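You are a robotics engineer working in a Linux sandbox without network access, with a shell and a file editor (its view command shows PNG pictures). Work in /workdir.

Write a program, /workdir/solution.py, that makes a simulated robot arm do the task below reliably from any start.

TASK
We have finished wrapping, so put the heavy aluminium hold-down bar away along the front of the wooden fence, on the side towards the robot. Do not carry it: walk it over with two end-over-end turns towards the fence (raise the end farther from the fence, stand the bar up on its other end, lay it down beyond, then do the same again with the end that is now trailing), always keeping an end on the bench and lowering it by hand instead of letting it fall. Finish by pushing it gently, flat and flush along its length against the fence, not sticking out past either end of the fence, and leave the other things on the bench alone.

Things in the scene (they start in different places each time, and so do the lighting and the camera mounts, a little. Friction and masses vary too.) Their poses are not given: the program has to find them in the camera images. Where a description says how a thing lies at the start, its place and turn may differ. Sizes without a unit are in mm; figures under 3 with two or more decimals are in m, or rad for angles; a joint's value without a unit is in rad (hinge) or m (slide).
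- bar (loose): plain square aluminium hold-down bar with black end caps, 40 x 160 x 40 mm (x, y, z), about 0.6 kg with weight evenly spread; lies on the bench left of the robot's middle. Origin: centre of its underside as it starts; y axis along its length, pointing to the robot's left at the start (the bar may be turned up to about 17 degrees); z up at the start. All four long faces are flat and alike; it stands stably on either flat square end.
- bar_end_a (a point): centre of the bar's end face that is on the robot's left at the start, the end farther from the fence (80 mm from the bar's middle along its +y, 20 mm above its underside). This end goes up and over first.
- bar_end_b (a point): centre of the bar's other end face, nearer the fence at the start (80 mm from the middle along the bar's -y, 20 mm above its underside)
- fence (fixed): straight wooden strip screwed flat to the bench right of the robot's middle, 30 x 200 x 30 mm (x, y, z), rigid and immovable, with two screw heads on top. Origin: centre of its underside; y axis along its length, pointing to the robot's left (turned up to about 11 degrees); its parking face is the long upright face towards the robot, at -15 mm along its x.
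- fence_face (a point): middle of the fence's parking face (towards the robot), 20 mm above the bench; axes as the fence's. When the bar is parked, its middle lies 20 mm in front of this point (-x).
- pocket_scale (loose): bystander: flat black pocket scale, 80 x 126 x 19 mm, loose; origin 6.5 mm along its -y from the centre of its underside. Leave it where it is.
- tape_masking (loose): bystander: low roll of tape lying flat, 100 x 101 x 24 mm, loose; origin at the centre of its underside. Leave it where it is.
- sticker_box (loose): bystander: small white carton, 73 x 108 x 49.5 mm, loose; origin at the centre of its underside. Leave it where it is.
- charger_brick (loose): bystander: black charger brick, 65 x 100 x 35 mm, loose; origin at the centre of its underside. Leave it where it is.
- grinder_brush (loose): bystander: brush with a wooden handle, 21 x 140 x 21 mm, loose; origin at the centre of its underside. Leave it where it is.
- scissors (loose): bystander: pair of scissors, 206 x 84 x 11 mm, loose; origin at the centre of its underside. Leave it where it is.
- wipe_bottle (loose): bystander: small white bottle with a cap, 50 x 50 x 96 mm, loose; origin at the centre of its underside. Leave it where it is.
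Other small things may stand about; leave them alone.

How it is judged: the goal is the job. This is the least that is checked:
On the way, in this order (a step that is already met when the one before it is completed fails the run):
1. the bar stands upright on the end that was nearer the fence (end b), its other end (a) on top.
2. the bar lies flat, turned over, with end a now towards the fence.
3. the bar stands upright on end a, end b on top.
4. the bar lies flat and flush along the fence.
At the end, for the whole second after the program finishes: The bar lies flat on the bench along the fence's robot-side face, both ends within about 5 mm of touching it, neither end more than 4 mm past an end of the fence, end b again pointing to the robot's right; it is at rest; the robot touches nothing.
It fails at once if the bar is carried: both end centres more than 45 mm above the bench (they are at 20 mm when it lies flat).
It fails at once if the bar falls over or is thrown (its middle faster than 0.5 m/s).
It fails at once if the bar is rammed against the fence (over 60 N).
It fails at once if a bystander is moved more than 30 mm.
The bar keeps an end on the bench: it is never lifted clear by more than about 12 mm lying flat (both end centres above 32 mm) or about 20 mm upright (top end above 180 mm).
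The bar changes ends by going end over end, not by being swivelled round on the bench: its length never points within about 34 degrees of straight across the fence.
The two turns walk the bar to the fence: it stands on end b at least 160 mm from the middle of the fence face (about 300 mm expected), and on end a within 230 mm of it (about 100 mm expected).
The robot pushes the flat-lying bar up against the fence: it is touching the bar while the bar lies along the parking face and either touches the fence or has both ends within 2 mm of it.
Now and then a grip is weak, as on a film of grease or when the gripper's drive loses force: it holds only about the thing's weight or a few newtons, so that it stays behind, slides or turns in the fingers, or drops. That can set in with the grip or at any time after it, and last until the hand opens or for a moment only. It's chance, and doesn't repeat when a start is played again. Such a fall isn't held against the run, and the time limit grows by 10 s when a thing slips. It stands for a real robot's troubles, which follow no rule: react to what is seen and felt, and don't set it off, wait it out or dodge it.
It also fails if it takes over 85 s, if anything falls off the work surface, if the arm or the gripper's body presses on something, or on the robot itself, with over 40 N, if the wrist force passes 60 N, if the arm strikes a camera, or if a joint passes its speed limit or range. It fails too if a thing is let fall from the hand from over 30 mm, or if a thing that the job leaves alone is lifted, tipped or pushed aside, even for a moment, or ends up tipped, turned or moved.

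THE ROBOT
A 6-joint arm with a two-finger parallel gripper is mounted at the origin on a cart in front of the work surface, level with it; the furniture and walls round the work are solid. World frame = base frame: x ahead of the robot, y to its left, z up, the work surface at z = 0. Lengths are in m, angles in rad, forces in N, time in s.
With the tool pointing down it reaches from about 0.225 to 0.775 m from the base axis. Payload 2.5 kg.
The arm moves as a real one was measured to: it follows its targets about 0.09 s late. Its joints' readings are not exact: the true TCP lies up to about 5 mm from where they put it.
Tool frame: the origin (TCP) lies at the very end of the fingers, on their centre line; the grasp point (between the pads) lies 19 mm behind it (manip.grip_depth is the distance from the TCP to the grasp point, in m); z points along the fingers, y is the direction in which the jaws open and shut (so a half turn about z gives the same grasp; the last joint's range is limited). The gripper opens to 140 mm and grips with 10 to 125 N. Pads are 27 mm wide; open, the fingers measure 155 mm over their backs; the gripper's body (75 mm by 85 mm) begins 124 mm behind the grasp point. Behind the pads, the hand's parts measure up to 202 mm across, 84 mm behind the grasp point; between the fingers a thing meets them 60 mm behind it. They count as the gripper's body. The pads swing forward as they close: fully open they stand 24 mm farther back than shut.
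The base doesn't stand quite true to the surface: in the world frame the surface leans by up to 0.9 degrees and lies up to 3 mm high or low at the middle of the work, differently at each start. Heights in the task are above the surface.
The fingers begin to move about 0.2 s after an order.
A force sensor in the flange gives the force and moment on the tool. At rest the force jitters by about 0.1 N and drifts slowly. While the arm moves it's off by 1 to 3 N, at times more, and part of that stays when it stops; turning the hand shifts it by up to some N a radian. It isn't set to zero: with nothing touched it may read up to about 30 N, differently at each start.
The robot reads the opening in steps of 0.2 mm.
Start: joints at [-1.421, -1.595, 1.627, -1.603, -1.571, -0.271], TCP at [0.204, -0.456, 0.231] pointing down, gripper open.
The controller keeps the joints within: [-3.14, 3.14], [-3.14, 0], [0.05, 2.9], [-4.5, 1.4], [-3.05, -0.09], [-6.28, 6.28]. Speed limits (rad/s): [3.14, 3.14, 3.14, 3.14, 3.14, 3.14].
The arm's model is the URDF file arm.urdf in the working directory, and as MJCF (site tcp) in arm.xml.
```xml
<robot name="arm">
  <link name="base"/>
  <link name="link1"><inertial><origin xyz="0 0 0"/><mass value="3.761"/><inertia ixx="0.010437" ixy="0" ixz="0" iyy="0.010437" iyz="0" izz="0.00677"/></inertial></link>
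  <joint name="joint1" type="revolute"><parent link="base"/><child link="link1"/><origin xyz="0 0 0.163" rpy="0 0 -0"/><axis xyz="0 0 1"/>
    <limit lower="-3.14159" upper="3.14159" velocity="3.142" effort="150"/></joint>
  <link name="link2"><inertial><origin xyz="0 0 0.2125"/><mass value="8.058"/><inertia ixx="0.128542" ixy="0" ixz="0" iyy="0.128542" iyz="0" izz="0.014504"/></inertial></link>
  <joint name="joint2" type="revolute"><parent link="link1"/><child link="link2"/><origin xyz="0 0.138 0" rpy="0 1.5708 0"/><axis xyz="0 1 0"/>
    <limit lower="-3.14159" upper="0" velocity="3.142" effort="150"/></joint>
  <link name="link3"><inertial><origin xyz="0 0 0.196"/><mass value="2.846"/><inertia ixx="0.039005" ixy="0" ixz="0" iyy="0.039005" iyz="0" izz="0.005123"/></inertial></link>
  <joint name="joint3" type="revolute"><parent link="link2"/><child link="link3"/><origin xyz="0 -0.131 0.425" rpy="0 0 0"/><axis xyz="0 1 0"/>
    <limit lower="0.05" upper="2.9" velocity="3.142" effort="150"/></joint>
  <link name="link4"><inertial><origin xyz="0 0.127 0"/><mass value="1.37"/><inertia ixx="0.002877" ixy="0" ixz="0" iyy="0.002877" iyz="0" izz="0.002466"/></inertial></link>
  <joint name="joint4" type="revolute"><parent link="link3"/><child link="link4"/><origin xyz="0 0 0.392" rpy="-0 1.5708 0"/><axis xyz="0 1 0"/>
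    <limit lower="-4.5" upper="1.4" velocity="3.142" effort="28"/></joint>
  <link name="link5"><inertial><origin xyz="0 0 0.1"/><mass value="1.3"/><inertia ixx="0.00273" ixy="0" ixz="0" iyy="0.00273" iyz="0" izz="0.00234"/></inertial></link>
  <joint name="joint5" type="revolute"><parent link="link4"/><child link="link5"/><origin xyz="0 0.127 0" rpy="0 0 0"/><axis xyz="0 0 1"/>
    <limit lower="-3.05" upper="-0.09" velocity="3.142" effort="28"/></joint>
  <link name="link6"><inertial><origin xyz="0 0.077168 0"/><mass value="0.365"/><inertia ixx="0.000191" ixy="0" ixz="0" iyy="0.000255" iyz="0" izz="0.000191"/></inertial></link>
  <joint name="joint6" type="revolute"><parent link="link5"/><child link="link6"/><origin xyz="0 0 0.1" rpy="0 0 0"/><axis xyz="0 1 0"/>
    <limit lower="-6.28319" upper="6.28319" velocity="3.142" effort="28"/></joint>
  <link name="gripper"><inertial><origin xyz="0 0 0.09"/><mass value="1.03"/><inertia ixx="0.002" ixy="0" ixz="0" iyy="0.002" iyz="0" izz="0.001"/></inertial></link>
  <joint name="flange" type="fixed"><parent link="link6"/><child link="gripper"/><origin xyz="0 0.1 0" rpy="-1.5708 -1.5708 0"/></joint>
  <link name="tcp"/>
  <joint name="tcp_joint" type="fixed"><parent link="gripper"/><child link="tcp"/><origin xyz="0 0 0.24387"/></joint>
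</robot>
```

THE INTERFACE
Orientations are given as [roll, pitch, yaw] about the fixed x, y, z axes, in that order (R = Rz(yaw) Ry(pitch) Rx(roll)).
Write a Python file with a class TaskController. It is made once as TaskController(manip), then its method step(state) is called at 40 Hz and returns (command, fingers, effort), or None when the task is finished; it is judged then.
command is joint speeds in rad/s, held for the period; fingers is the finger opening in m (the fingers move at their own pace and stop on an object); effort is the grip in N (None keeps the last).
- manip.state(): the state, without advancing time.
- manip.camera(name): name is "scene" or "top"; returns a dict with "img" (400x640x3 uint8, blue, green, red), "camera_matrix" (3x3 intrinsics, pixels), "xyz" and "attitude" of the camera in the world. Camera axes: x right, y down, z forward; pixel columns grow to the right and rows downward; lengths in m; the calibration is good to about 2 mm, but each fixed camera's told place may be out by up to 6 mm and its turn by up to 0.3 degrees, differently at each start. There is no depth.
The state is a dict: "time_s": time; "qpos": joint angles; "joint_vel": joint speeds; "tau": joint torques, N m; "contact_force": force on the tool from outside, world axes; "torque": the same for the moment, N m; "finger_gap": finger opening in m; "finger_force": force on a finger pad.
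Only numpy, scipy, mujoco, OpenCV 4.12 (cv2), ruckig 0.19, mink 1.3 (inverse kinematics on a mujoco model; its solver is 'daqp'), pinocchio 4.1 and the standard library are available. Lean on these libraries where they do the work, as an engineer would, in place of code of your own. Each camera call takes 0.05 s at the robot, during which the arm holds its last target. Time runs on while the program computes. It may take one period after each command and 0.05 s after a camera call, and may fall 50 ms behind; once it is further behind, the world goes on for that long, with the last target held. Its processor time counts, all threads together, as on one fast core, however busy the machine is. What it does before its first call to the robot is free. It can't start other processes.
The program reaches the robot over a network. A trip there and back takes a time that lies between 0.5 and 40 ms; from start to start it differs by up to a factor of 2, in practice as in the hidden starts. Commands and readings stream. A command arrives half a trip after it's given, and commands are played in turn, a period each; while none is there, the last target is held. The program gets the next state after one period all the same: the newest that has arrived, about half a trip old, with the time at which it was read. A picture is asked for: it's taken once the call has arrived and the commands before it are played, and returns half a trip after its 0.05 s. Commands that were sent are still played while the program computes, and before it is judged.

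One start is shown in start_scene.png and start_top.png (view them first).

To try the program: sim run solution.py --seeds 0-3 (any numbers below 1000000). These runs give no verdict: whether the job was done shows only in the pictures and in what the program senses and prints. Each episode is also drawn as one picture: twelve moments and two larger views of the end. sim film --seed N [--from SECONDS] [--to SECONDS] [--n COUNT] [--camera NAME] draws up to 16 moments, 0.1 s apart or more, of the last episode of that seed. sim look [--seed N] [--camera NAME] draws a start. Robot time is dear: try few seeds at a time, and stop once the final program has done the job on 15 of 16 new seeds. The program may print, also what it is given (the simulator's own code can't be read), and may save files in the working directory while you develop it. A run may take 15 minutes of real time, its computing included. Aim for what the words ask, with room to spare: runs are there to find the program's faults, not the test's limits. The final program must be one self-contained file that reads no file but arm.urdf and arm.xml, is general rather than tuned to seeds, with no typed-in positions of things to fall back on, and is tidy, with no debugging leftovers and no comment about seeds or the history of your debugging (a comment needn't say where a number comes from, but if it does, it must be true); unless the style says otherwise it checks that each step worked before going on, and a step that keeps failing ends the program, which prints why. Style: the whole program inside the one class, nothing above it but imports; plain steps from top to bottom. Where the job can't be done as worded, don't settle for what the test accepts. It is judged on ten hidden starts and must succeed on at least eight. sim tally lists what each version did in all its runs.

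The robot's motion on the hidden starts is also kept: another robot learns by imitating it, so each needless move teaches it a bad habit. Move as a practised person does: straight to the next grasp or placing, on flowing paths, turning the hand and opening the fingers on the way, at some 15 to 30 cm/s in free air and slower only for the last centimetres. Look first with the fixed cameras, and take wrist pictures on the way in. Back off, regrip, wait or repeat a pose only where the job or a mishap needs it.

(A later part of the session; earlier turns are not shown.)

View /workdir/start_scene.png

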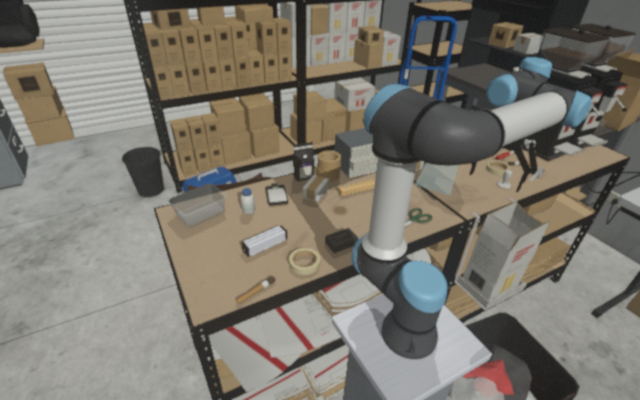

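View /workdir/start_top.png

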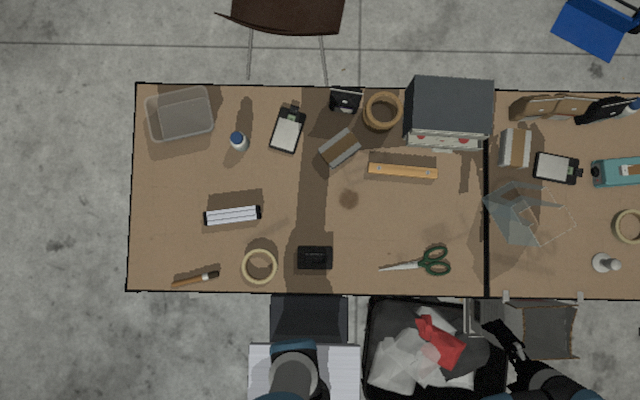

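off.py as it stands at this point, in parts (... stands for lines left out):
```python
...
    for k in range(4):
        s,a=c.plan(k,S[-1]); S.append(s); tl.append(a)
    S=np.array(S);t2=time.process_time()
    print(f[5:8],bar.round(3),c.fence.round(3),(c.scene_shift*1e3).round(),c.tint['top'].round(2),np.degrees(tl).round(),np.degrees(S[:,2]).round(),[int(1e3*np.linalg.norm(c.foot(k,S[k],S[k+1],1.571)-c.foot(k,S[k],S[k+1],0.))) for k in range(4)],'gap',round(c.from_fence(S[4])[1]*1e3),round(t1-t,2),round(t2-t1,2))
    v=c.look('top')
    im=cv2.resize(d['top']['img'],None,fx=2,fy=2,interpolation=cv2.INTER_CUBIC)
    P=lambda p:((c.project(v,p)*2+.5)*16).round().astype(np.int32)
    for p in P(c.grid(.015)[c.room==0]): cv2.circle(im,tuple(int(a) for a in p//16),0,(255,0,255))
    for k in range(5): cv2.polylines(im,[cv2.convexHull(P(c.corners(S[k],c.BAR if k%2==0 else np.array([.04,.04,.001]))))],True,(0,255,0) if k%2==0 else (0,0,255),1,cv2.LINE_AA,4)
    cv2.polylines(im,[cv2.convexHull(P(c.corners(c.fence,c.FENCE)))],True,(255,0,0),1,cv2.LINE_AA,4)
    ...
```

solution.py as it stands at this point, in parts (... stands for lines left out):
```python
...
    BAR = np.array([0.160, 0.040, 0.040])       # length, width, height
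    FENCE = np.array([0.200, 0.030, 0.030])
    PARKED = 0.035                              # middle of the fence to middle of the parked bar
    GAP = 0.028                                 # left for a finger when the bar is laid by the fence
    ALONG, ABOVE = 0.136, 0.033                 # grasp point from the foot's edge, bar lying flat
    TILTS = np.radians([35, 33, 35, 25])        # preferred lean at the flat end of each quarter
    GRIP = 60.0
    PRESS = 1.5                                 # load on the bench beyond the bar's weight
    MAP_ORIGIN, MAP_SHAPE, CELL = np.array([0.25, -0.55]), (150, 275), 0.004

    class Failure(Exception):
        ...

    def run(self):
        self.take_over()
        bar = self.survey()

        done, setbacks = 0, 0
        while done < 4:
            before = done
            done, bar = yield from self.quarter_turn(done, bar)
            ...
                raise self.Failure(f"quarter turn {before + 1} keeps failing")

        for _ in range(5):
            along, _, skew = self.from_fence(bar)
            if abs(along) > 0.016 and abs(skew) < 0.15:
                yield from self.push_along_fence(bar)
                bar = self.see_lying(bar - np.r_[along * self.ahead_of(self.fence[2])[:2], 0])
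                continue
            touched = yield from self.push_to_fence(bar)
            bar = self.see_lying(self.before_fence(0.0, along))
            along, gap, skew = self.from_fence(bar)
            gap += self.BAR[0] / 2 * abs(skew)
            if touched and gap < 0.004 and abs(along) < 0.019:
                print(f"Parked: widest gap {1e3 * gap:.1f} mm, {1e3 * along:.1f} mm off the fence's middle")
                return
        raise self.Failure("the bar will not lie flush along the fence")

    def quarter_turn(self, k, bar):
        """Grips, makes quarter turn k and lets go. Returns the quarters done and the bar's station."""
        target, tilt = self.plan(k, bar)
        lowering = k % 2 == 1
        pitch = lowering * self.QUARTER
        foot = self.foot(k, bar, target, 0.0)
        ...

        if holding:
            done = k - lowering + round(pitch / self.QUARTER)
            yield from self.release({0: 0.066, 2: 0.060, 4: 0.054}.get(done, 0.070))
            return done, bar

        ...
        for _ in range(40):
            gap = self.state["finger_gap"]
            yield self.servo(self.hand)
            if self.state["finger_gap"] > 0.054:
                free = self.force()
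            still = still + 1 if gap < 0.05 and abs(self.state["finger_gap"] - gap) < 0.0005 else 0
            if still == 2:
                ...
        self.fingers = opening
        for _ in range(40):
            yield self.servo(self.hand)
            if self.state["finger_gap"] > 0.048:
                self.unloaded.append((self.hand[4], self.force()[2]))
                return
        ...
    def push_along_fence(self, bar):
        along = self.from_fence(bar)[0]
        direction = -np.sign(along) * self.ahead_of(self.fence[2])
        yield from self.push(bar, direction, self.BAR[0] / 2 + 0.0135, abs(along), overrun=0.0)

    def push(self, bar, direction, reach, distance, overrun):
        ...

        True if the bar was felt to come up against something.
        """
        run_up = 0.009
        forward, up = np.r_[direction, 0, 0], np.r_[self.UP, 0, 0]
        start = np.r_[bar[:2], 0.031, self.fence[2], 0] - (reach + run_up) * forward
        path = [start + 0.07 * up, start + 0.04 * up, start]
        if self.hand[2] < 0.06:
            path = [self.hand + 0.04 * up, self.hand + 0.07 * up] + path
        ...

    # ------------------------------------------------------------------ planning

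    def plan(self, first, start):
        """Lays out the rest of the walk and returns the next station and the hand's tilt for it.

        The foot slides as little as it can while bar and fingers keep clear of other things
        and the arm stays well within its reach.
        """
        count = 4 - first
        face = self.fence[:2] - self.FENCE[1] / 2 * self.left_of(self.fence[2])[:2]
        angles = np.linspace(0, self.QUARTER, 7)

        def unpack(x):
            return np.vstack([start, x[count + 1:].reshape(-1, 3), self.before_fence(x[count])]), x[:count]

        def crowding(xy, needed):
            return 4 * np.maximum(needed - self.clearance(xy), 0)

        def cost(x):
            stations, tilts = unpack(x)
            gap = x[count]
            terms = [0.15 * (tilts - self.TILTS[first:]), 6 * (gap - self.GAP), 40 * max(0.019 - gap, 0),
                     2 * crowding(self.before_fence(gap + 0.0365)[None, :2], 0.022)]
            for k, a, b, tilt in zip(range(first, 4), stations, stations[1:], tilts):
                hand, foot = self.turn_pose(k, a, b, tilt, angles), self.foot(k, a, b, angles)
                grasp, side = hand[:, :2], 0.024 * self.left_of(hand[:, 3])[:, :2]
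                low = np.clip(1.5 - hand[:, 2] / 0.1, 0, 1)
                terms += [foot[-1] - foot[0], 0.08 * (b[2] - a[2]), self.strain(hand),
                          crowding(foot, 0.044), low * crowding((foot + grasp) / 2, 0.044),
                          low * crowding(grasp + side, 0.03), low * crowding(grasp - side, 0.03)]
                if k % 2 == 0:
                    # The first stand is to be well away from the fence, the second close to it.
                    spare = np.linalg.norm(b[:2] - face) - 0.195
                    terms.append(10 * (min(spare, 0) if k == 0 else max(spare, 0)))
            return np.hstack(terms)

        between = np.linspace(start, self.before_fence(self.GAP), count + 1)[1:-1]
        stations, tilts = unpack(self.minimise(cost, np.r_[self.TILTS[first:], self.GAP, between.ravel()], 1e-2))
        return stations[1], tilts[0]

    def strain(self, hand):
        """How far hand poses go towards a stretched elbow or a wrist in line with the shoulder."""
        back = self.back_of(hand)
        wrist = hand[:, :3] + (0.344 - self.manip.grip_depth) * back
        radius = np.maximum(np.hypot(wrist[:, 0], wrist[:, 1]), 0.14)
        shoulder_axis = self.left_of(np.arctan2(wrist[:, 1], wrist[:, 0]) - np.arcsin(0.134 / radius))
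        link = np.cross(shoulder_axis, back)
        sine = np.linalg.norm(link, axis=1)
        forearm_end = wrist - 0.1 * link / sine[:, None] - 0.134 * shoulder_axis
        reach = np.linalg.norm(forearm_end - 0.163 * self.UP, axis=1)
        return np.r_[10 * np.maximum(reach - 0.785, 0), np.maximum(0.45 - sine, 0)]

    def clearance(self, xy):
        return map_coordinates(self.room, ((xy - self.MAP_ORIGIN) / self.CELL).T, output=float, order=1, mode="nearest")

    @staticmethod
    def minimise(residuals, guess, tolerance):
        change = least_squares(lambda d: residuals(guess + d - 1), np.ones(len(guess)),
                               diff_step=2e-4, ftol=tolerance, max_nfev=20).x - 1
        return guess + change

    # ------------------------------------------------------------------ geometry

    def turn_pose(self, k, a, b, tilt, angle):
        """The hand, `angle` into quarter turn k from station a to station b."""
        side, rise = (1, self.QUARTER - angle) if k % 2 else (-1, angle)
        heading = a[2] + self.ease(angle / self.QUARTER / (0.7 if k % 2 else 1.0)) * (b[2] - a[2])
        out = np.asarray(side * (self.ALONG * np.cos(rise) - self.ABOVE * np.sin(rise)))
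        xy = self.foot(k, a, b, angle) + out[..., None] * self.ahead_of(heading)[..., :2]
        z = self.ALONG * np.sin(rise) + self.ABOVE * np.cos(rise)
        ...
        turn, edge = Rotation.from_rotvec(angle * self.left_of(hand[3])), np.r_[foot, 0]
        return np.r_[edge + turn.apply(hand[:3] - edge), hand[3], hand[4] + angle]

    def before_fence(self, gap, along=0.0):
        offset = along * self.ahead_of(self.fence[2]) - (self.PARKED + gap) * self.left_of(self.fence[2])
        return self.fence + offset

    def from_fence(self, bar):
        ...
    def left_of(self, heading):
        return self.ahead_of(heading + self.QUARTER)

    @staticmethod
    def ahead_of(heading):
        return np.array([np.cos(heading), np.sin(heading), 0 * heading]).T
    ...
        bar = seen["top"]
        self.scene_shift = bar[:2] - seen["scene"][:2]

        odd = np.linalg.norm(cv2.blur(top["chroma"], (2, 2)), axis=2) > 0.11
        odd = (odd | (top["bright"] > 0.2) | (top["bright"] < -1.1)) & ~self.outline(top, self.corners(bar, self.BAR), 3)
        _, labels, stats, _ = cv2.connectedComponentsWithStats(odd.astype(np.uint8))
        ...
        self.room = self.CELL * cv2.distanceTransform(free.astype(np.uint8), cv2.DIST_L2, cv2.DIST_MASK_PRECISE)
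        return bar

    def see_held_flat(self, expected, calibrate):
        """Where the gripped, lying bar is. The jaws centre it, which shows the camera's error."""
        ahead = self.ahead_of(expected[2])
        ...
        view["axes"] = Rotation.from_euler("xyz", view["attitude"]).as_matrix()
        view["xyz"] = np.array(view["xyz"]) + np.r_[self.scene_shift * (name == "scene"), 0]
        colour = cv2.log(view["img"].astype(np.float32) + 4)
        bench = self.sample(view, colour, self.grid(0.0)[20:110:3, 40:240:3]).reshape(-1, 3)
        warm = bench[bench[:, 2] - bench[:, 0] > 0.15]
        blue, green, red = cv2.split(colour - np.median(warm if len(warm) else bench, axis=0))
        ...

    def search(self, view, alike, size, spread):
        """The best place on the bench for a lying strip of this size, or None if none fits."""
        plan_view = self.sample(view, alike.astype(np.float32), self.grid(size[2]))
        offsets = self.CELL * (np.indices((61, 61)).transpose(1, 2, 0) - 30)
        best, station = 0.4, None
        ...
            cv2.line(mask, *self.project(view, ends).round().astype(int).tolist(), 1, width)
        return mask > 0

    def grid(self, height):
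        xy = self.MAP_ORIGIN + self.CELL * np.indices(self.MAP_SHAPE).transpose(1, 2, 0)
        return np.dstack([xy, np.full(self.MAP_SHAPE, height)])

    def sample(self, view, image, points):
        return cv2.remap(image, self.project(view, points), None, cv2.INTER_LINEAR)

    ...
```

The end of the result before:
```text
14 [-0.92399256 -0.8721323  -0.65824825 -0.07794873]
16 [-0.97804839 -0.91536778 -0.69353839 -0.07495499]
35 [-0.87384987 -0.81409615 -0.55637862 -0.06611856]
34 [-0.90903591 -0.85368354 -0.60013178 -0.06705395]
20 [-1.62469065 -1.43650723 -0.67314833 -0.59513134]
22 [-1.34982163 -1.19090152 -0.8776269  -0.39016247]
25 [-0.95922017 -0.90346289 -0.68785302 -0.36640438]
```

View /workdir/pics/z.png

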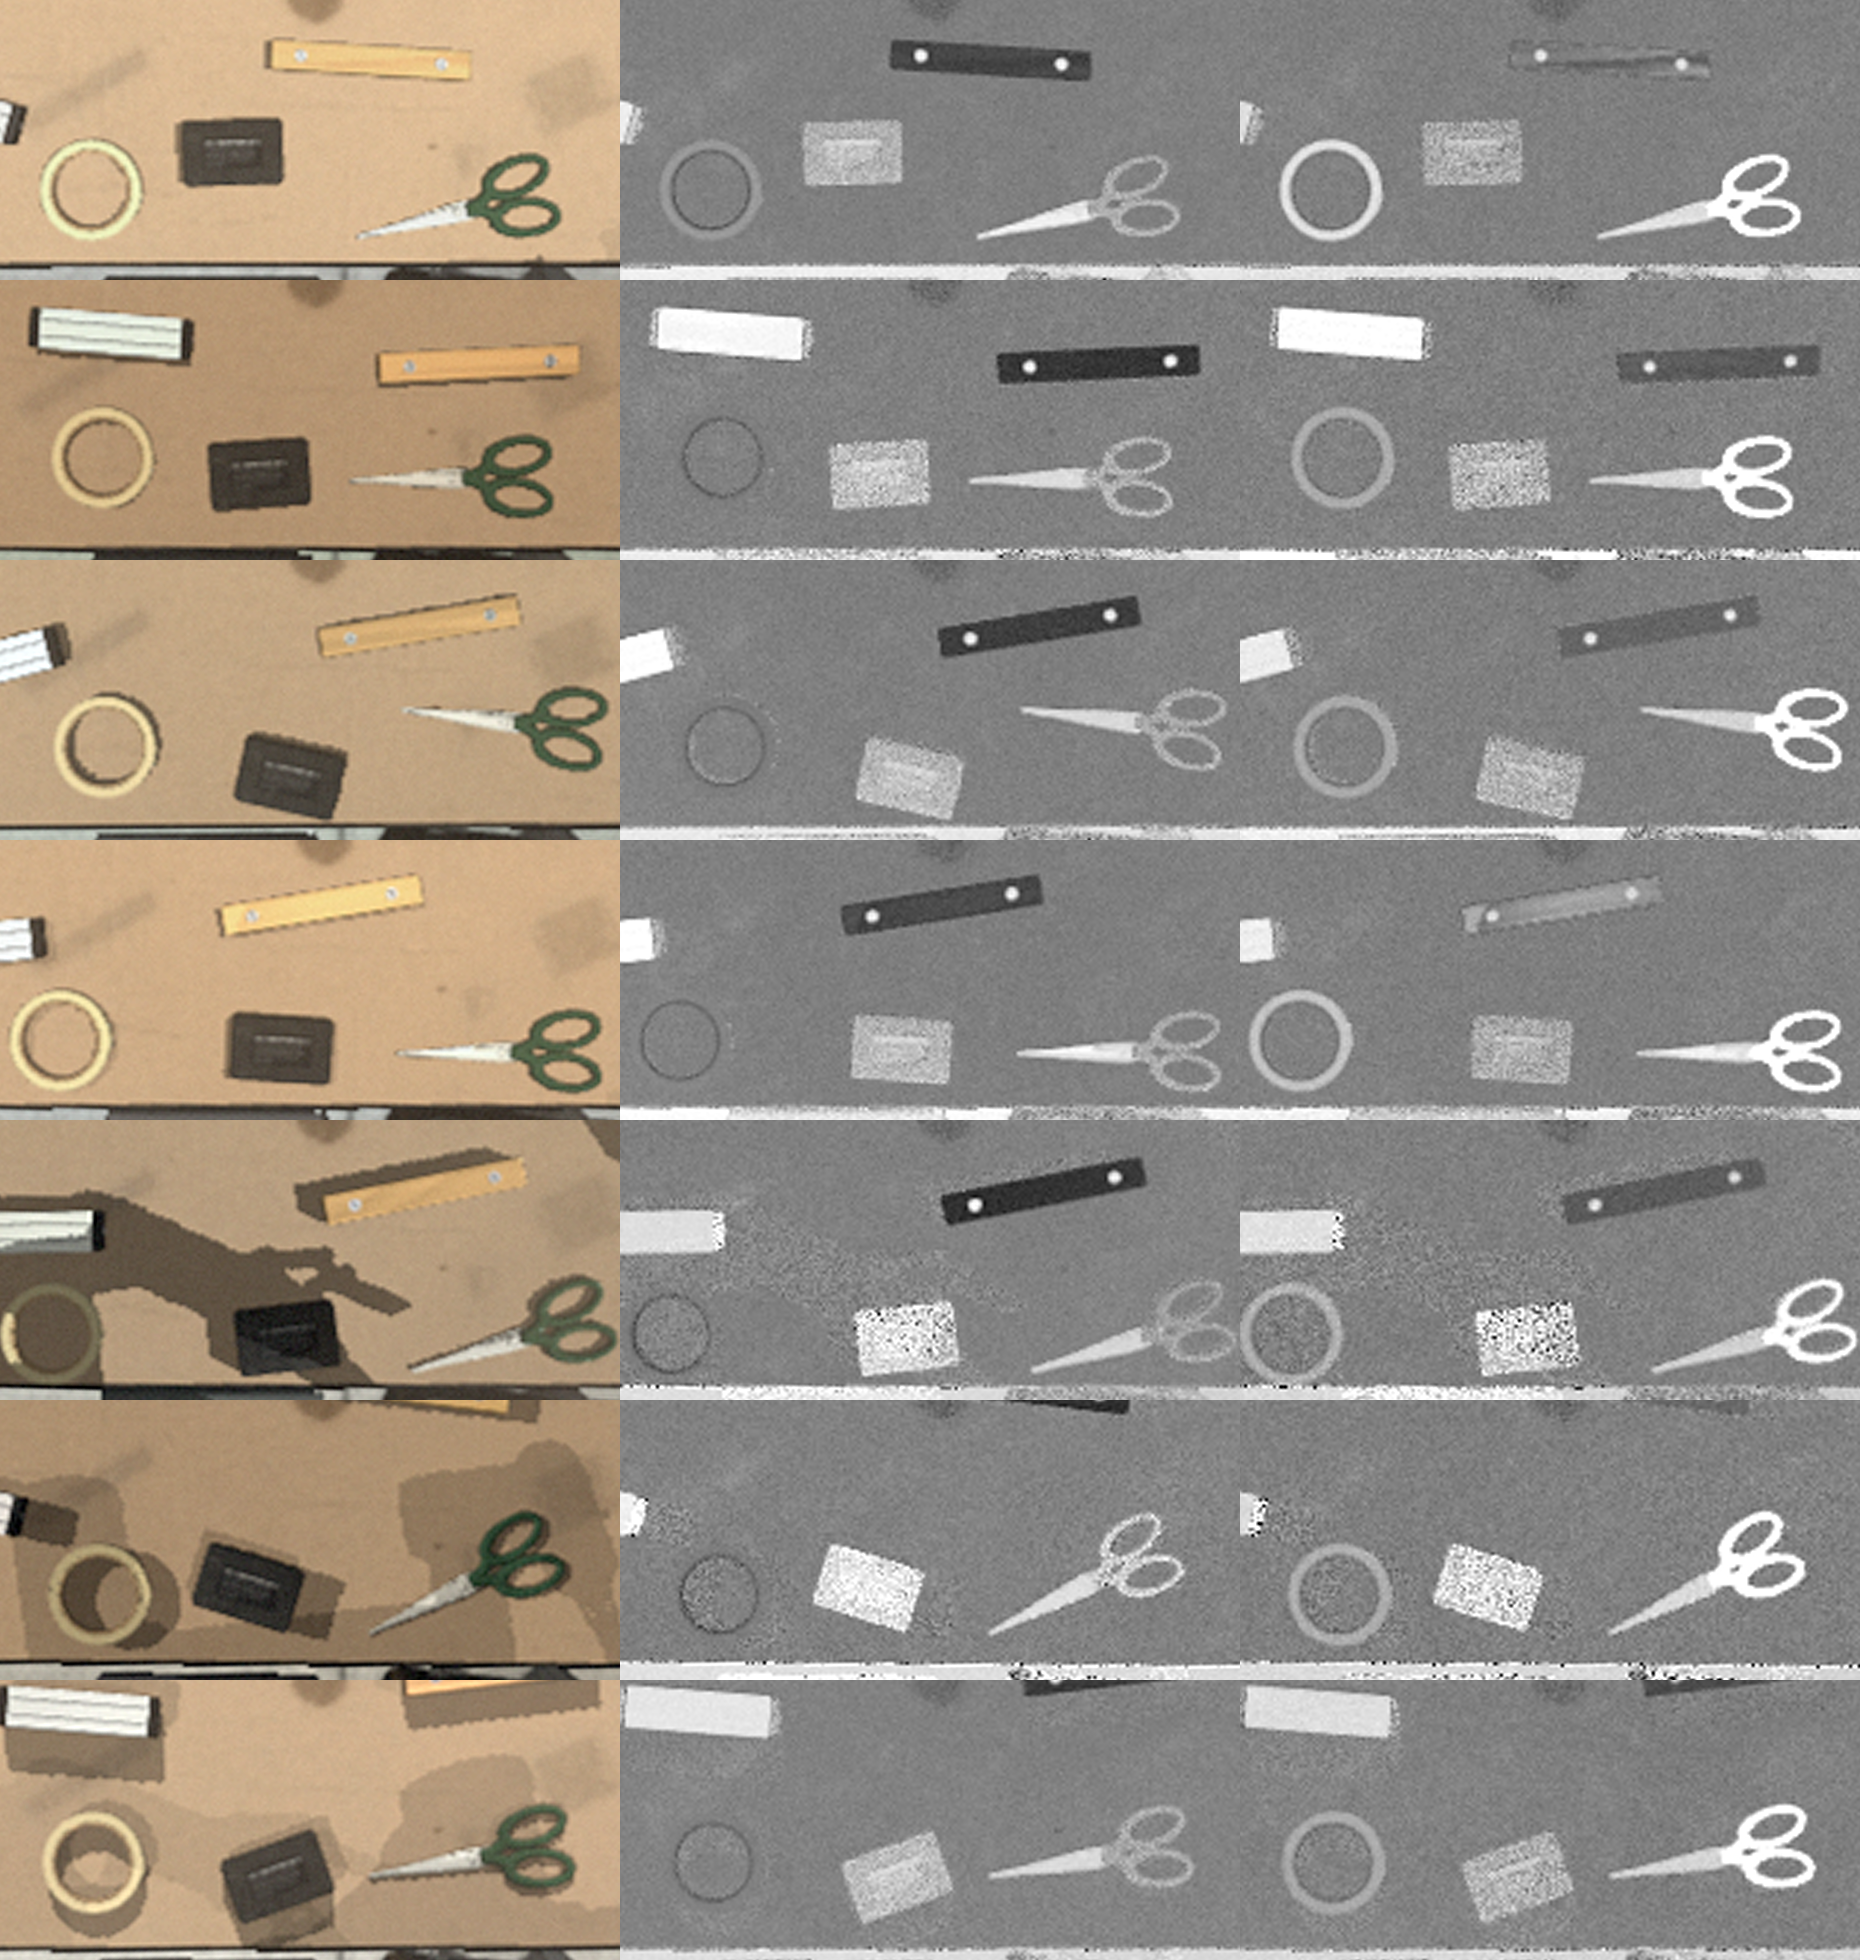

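```bash
cd /workdir; cat > ed.py <<'E'
import re
s=open('solution.py').read()
def rep(a,b):
    global s
    assert s.count(a)==1,(s.count(a),a); s=s.replace(a,b)
def between(a,b,new):
    global s
    i=s.index(a); j=s.index(b,i); s=s[:i]+new+s[j:]
between('    def plan(self','    def strain','''    def plan(self, first, start):
        """Lays out the walk from quarter turn `first` on: self.route (stations) and self.tilts.

        The bar is laid down before the fence's middle. Only if other things leave no room for
        that is it laid down further along, to be slid into place afterwards.
        """
        options = [self.lay_out(first, start, 0.0, leeway=0.010)]
        if options[0][1] < 0.007:
            options += [self.lay_out(first, start, along, leeway=0.075) for along in (-0.06, 0.06)]
            options[0][1] += 0.003
        (self.route, self.tilts), _ = max(options, key=lambda option: option[1])

    def lay_out(self, first, start, along, leeway):
        """The walk on which the foot slides least while bar, fingers and arm have room.

        Returns its stations and tilts, and how close it comes to anything.
        """
        count = 4 - first
        face = self.fence[:2] - self.FENCE[1] / 2 * self.left_of(self.fence[2])[:2]

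        def unpack(x):
            stations = [np.tile(start, (first + 1, 1)), x[count + 3:].reshape(-1, 3), self.before_fence(*x[:3])]
            return np.vstack(stations), np.r_[self.TILTS[:first], x[3:count + 3]]

        def cost(x):
            stations, tilts = unpack(x)
            gap, along, skew = x[:3]
            pusher = self.before_fence(gap + 0.034, along)[None, :2]
            terms = [0.15 * (tilts - self.TILTS), 1.5 * (gap - self.GAP), 0.15 * skew,
                     0.02 * along / leeway, 40 * max(abs(along) - leeway, 0),
                     2 * np.maximum(0.018 - self.clearance(pusher), 0)]
            for k in range(first, 4):
                a, b = stations[k], stations[k + 1]
                slide = self.foot(k, a, b, self.QUARTER) - self.foot(k, a, b, 0.0)
                hand, room = self.room_in_turn(k, a, b, tilts[k])
                terms += [slide, 0.08 * (b[2] - a[2]), self.strain(hand), 0.03 * np.logaddexp(0, 1 - room / 0.004)]
                if k % 2 == 0:
                    # The first stand is to be well away from the fence, the second close to it.
                    spare = np.linalg.norm(b[:2] - face) - 0.195
                    terms.append(10 * (min(spare, 0) if k == 0 else max(spare, 0)))
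                terms.append(0.2 * np.maximum(0.025 - room, 0))
            return np.hstack(terms)

        between = np.linspace(start, self.before_fence(self.GAP, along), count + 1)[1:-1]
        stations, tilts = unpack(self.minimise(cost, np.r_[self.GAP, along, 0, self.TILTS[first:], between.ravel()], 1e-2))
        tightest = min(self.room_in_turn(k, stations[k], stations[k + 1], tilts[k])[1].min() for k in range(first, 4))
        return [(stations, tilts), tightest]

    def room_in_turn(self, k, a, b, tilt):
        """Hand poses through a quarter turn, and the room round the low parts of bar and fingers."""
        angles = np.linspace(0, self.QUARTER, 9)
        side, rise = (1, angles[::-1]) if k % 2 else (-1, angles)
        hand, foot = self.turn_pose(k, a, b, tilt, angles), self.foot(k, a, b, angles)
        out, left = side * self.ahead_of(hand[:, 3])[:, :2], self.left_of(hand[:, 3])[:, :2]
        half = self.BAR[1] / 2
        heel = foot - (self.BAR[2] * np.sin(rise))[:, None] * out
        toe = foot + (np.cos(rise) * np.minimum(self.BAR[0], 0.05 / (np.sin(rise) + 1e-6)))[:, None] * out
        spine = np.linspace(heel + half * out, toe - half * out, 9)
        corners = np.array([end + s * half * left for end in (heel, toe) for s in (-1, 1)])
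        pads = np.array([hand[:, :2] + d * out + s * 0.026 * left for d in (-0.018, 0, 0.018) for s in (-1, 1)])
        room = self.clearance(np.vstack([spine, corners, pads]).reshape(-1, 2)).reshape(-1, len(angles))
        room[:len(spine)] -= half
        room[-len(pads):] += np.maximum(hand[:, 2] - 0.07, 0) - 0.005
        return hand, room.ravel()

''')
between('    def clearance(self','    @staticmethod\n    def minimise','''    def clearance(self, xy):
        """Distance to the nearest thing. The fence, which cannot be knocked aside, counts as farther."""
        cells = ((xy - self.MAP_ORIGIN) / self.FINE_CELL).T
        things = map_coordinates(self.room, cells, output=float, order=1, mode="nearest")
        axes = np.array([self.ahead_of(self.fence[2]), self.left_of(self.fence[2])])[:, :2]
        outside = np.abs((xy - self.fence[:2]) @ axes.T) - self.FENCE[:2] / 2
        fence = np.linalg.norm(np.maximum(outside, 0), axis=1) + np.minimum(outside.max(axis=1), 0)
        return np.minimum(things, fence + 0.002)

''')
rep('''    def before_fence(self, gap, along=0.0):
        offset = along * self.ahead_of(self.fence[2]) - (self.PARKED + gap) * self.left_of(self.fence[2])
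        return self.fence + offset''','''    def before_fence(self, gap, along, skew=0.0):
        offset = along * self.ahead_of(self.fence[2]) - (self.PARKED + gap) * self.left_of(self.fence[2])
        return self.fence + offset + [0, 0, skew]''')
rep('''    MAP_ORIGIN, MAP_SHAPE, CELL = np.array([0.25, -0.55]), (150, 275), 0.004''','''    MAP_ORIGIN, MAP_SIZE = np.array([0.25, -0.55]), np.array([0.6, 1.1])    # the bench within reach
    CELL, FINE_CELL = 0.004, 0.002''')
between('    def grid(self','    def sample','''    def grid(self, height, cell):
        xy = self.MAP_ORIGIN + cell * np.indices(np.int32(self.MAP_SIZE / cell)).transpose(1, 2, 0)
        return np.dstack([xy, np.full(xy.shape[:2], height)])

''')
rep('self.grid(0.0)[20:110:3, 40:240:3]','self.grid(0.0, 0.012)[7:37, 13:80]')
rep('self.grid(size[2])','self.grid(size[2], self.CELL)')
between('        odd = np.linalg.norm(cv2.blur','    def see_held_flat','''        self.map_things(top, bar)
        return bar

    def map_things(self, top, bar):
        """Fills self.room with the signed distance to whatever is not bench, bar or fence."""
        blue, green = cv2.split(cv2.GaussianBlur(top["chroma"], (3, 3), 0.7))
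        odd = (np.abs(blue) > 0.11) | (green > 0.055) | (top["bright"] > 0.2)
        odd &= ~self.outline(top, self.corners(bar, self.BAR), 3)
        odd &= ~self.outline(top, self.corners(self.fence, self.FENCE), 3)
        _, labels, stats, _ = cv2.connectedComponentsWithStats(odd.astype(np.uint8))
        odd &= stats[labels, cv2.CC_STAT_AREA] >= 20
        outlines, _ = cv2.findContours(odd.astype(np.uint8), cv2.RETR_LIST, cv2.CHAIN_APPROX_SIMPLE)
        solid = odd.astype(np.uint8)
        for contour in outlines:
            if cv2.contourArea(contour) < 1500:
                cv2.drawContours(solid, [contour], 0, 1, cv2.FILLED)
        taken = np.uint8(self.sample(top, np.float32(solid), self.grid(0.015, self.FINE_CELL)) > 0.5)
        outside, inside = (cv2.distanceTransform(m, cv2.DIST_L2, cv2.DIST_MASK_PRECISE) for m in (1 - taken, taken))
        self.room = self.FINE_CELL * (outside - inside + taken - 0.5)

''')
rep('''        bar = self.survey()

''','''        bar = self.survey()
        self.plan(0, bar)

''')
rep('''        target, tilt = self.plan(k, bar)
''','''        if np.linalg.norm((bar - self.route[k]) * [1, 1, 0.1]) > 0.016:
            self.plan(k, bar)
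        target, tilt = self.route[k + 1], self.tilts[k]
''')
rep('''            along, _, skew = self.from_fence(bar)
            if abs(along) > 0.016 and abs(skew) < 0.15:
                yield from self.push_along_fence(bar)
                bar = self.see_lying(bar - np.r_[along * self.ahead_of(self.fence[2])[:2], 0])
                continue
''','''            along, gap, skew = self.from_fence(bar)
            if abs(along) > 0.016 and gap < 0.005:
                yield from self.push_along_fence(bar)
                bar = self.see_lying(self.before_fence(0.0, 0.0))
                continue
''')
rep("{0: 0.066, 2: 0.060, 4: 0.054}.get(done, 0.070)","{0: 0.060, 2: 0.056, 4: 0.049}.get(done, 0.068)")
rep('''            if self.state["finger_gap"] > 0.048:''','''            if self.state["finger_gap"] > 0.046:''')
rep('''            if self.state["finger_gap"] > 0.054:
                free''','''            if self.state["finger_gap"] > 0.053:
                free''')
rep('''        yield from self.push(bar, direction, self.BAR[0] / 2 + 0.0135, abs(along), overrun=0.0)''','''        # Pushing a little to the outside steers the bar's nose towards the fence.
        aim = bar - 0.004 * self.left_of(self.fence[2])
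        yield from self.push(aim, direction, self.BAR[0] / 2 + 0.0135, abs(along), overrun=0.0)''')
rep('''        run_up = 0.009
''','''        run_up = 0.008
''')
rep('''        start = np.r_[bar[:2], 0.031, self.fence[2], 0] - (reach + run_up) * forward
''','''        start = np.r_[bar[:2], 0.032, self.fence[2], 0] - (reach + run_up) * forward
        if self.clearance(start[None, :2])[0] < 0.02:
            start += 0.009 * up
''')
rep("GAP = 0.028 ","GAP = 0.025 ")
open('solution.py','w').write(s)
s=open('off.py').read()
between("    S=[bar]","    S=np","    c.plan(0,bar); S,tl=c.route,c.tilts; tight=min(c.room_in_turn(k,S[k],S[k+1],tl[k])[1].min() for k in range(4))\n")
rep("'gap',round(c.from_fence(S[4])[1]*1e3)","'agk',(np.array(c.from_fence(S[4]))*[1e3,1e3,57]).round(),'tight',round(tight*1e3,1)")
rep("P(c.grid(.015)[c.room==0])","P(c.grid(.015,.002)[(c.room<0)&(c.room>-.0015)])")
rep("(c.scene_shift*1e3).round(),c.tint['top'].round(2),","")
open('off.py','w').write(s)
E
python ed.py; OMP_NUM_THREADS=1 python off.py 'data/c*.pkl'
```

View /workdir/pics/r.png

```text
c00 [ 0.56   0.185 -1.303] [ 0.597 -0.206 -1.607] [35. 33. 35. 25.] [-75. -87. -96. -95. -93.] [7, 7, 6, 1] agk [ 0. 26. -1.] tight 17.3 0.66 0.14
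c01 [ 0.508  0.217 -1.813] [ 0.586 -0.156 -1.749] [35. 33. 35. 25.] [-104.  -93.  -85.  -90.  -97.] [11, 11, 11, 11] agk [ 2. 29.  3.] tight 16.3 0.46 0.23
c02 [ 0.578  0.135 -1.866] [ 0.609 -0.25  -1.483] [35. 33. 35. 27.] [-107. -100.  -94.  -90.  -86.] [1, 1, 1, 2] agk [ 0. 27. -1.] tight 18.5 0.46 0.3
c03 [ 0.545  0.218 -1.521] [ 0.661 -0.236 -1.707] [35. 33. 35. 27.] [-87. -84. -82. -88. -95.] [13, 13, 13, 13] agk [-3. 30.  3.] tight 16.7 0.47 0.19
c04 [ 0.561  0.164 -1.828] [ 0.544 -0.106 -1.706] [35. 33. 35. 25.] [-105. -108. -109. -103.  -98.] [29, 29, 29, 29] agk [ 7. 28. -1.] tight 13.7 0.53 0.3
c05 [ 0.522  0.294 -1.7  ] [ 0.583 -0.281 -1.756] [35. 33. 35. 25.] [-97. -93. -90. -93. -97.] [39, 39, 39, 39] agk [-9. 31.  3.] tight 18.4 0.47 0.18
c06 [ 0.553  0.315 -1.733] [ 0.659 -0.278 -1.44 ] [35. 33. 35. 26.] [-99. -95. -91. -87. -83.] [54, 51, 48, 44] agk [-10.  26.  -0.] tight 16.7 0.44 0.23
c07 [ 0.48   0.245 -1.644] [ 0.522 -0.156 -1.636] [35. 33. 35. 25.] [-94. -93. -91. -93. -95.] [1, 1, 1, 1] agk [ 0. 24. -1.] tight 15.6 0.44 0.23
c08 [ 0.463  0.242 -1.4  ] [ 0.597 -0.339 -1.624] [35. 33. 35. 26.] [-80. -82. -83. -86. -91.] [43, 43, 43, 43] agk [-10.  30.   2.] tight 17.8 0.45 0.29
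c09 [ 0.645  0.077 -1.408] [ 0.675 -0.26  -1.404] [35. 33. 35. 27.] [-81. -93. -99. -90. -82.] [24, 15, 9, 9] agk [ 2. 27. -2.] tight 10.9 0.47 0.53
c10 [ 0.493  0.161 -1.783] [ 0.629 -0.267 -1.435] [35. 33. 35. 25.] [-102.  -89.  -79.  -78.  -81.] [13, 13, 13, 13] agk [-3. 29.  2.] tight 18.0 0.54 0.19
c11 [ 0.512  0.147 -1.856] [ 0.606 -0.259 -1.717] [35. 33. 35. 27.] [-106.  -93.  -83.  -87.  -95.] [9, 9, 9, 9] agk [ 0. 30.  4.] tight 16.7 0.48 0.21
c12 [ 0.484  0.265 -1.352] [ 0.565 -0.163 -1.482] [35. 33. 35. 25.] [-77. -84. -89. -88. -86.] [9, 9, 9, 8] agk [-2. 26. -1.] tight 17.1 0.48 0.17
c13 [ 0.545  0.29  -1.768] [ 0.615 -0.13  -1.728] [35. 33. 35. 25.] [-101.  -93.  -87.  -91.  -96.] [7, 7, 7, 7] agk [-0. 29.  3.] tight 16.9 0.43 0.15
c14 [ 0.455  0.256 -1.839] [ 0.5   -0.169 -1.633] [35. 33. 35. 25.] [-105.  -92.  -88.  -96. -100.] [25, 18, 14, 23] agk [ 6. 15. -6.] tight 4.4 0.49 1.39
c15 [ 0.495  0.172 -1.716] [ 0.666 -0.188 -1.771] [35. 33. 35. 27.] [-98. -81. -69. -79. -95.] [16, 16, 16, 16] agk [ 3. 32.  6.] tight 14.6 0.46 0.23
c16 [ 0.506  0.087 -1.653] [ 0.476 -0.277 -1.528] [35. 33. 35. 26.] [ -95. -100. -103.  -96.  -87.] [24, 23, 25, 35] agk [-75.  18.   0.] tight 3.1 0.46 1.38
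c17 [ 0.508  0.267 -1.819] [ 0.572 -0.265 -1.54 ] [35. 33. 35. 26.] [-104.  -94.  -88.  -88.  -88.] [32, 32, 32, 32] agk [-8. 27.  0.] tight 18.0 0.44 0.22
c18 [ 0.522  0.221 -1.664] [ 0.653 -0.141 -1.427] [35. 33. 35. 27.] [-95. -86. -78. -78. -80.] [7, 7, 7, 7] agk [ 1. 28.  1.] tight 17.7 0.5 0.23
c19 [ 0.486  0.188 -1.833] [ 0.538 -0.106 -1.553] [35. 33. 35. 25.] [-105.  -98.  -91.  -89.  -89.] [24, 24, 24, 24] agk [ 6. 28.  0.] tight 18.4 0.44 0.24
c20 [ 0.449  0.176 -1.553] [ 0.489 -0.222 -1.376] [35. 33. 35. 26.] [-89. -93. -95. -90. -82.] [5, 5, 6, 3] agk [-1. 26. -3.] tight 14.9 0.43 0.3
c21 [ 0.544  0.288 -1.821] [ 0.656 -0.285 -1.726] [35. 33. 35. 26.] [-104.  -93.  -86.  -88.  -94.] [41, 41, 41, 41] agk [-9. 35.  5.] tight 19.1 0.45 0.22
c22 [ 0.461  0.254 -1.807] [ 0.573 -0.206 -1.684] [35. 33. 35. 26.] [-104.  -91.  -82.  -86.  -93.] [18, 17, 17, 17] agk [-3. 31.  4.] tight 17.4 0.43 0.21
c23 [ 0.627  0.208 -1.485] [ 0.664 -0.263 -1.437] [35. 33. 35. 26.] [-85. -91. -95. -91. -85.] [20, 20, 20, 19] agk [-5. 25. -2.] tight 17.4 0.46 0.27
c24 [ 0.547  0.161 -1.565] [ 0.6   -0.139 -1.736] [35. 33. 35. 25.] [-90. -90. -92. -95. -99.] [25, 25, 25, 25] agk [ 6. 26.  0.] tight 16.7 0.45 0.17
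c25 [ 0.528  0.12  -1.646] [ 0.57  -0.302 -1.452] [35. 33. 35. 26.] [-94. -94. -93. -89. -85.] [7, 7, 7, 7] agk [-2. 26. -2.] tight 17.6 0.45 0.27
c26 [ 0.585  0.138 -1.446] [ 0.644 -0.248 -1.704] [35. 33. 35. 26.] [-83. -87. -90. -94. -97.] [5, 5, 4, 4] agk [ 1. 26.  0.] tight 17.0 0.42 0.13
c27 [ 0.512  0.246 -1.672] [ 0.553 -0.296 -1.688] [35. 33. 35. 26.] [-96. -92. -90. -93. -96.] [32, 32, 32, 32] agk [-8. 28.  1.] tight 17.4 0.45 0.14
c28 [ 0.59   0.261 -1.849] [ 0.665 -0.196 -1.386] [35. 33. 35. 27.] [-106.  -96.  -88.  -84.  -81.] [17, 17, 17, 17] agk [-4. 26. -1.] tight 17.9 0.42 0.28
c29 [ 0.59   0.206 -1.706] [ 0.643 -0.293 -1.61 ] [35. 33. 35. 27.] [-98. -93. -89. -91. -92.] [23, 23, 23, 23] agk [-6. 27.  0.] tight 17.8 0.48 0.18
c30 [ 0.483  0.113 -1.51 ] [ 0.583 -0.264 -1.723] [35. 33. 35. 27.] [-87. -84. -83. -89. -96.] [8, 8, 8, 8] agk [ 2. 28.  2.] tight 16.0 0.48 0.26
c31 [ 0.559  0.049 -1.591] [ 0.56  -0.278 -1.701] [35. 33. 35. 25.] [ -91.  -98. -103. -101.  -98.] [18, 18, 17, 17] agk [ 4. 26. -1.] tight 14.0 0.46 0.27
c32 [ 0.607  0.299 -1.679] [ 0.665 -0.158 -1.502] [35. 33. 35. 25.] [-96. -94. -91. -88. -87.] [14, 14, 14, 14] agk [-4. 27. -1.] tight 15.8 0.44 0.24
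c33 [ 0.462  0.317 -1.72 ] [ 0.648 -0.18  -1.553] [35. 33. 35. 27.] [-99. -85. -76. -78. -84.] [30, 30, 30, 30] agk [-6. 33.  5.] tight 18.3 0.46 0.23
c34 [ 0.456  0.235 -1.481] [ 0.495 -0.121 -1.411] [35. 33. 35. 25.] [ -85.  -93. -101.  -91.  -83.] [11, 11, 4, 3] agk [ 1. 26. -3.] tight 9.6 0.41 0.37
c35 [ 0.454  0.218 -1.304] [ 0.493 -0.218 -1.406] [35. 33. 35. 25.] [-75. -87. -98. -91. -84.] [13, 12, 15, 20] agk [ 1. 14. -3.] tight 6.5 0.4 1.01
```

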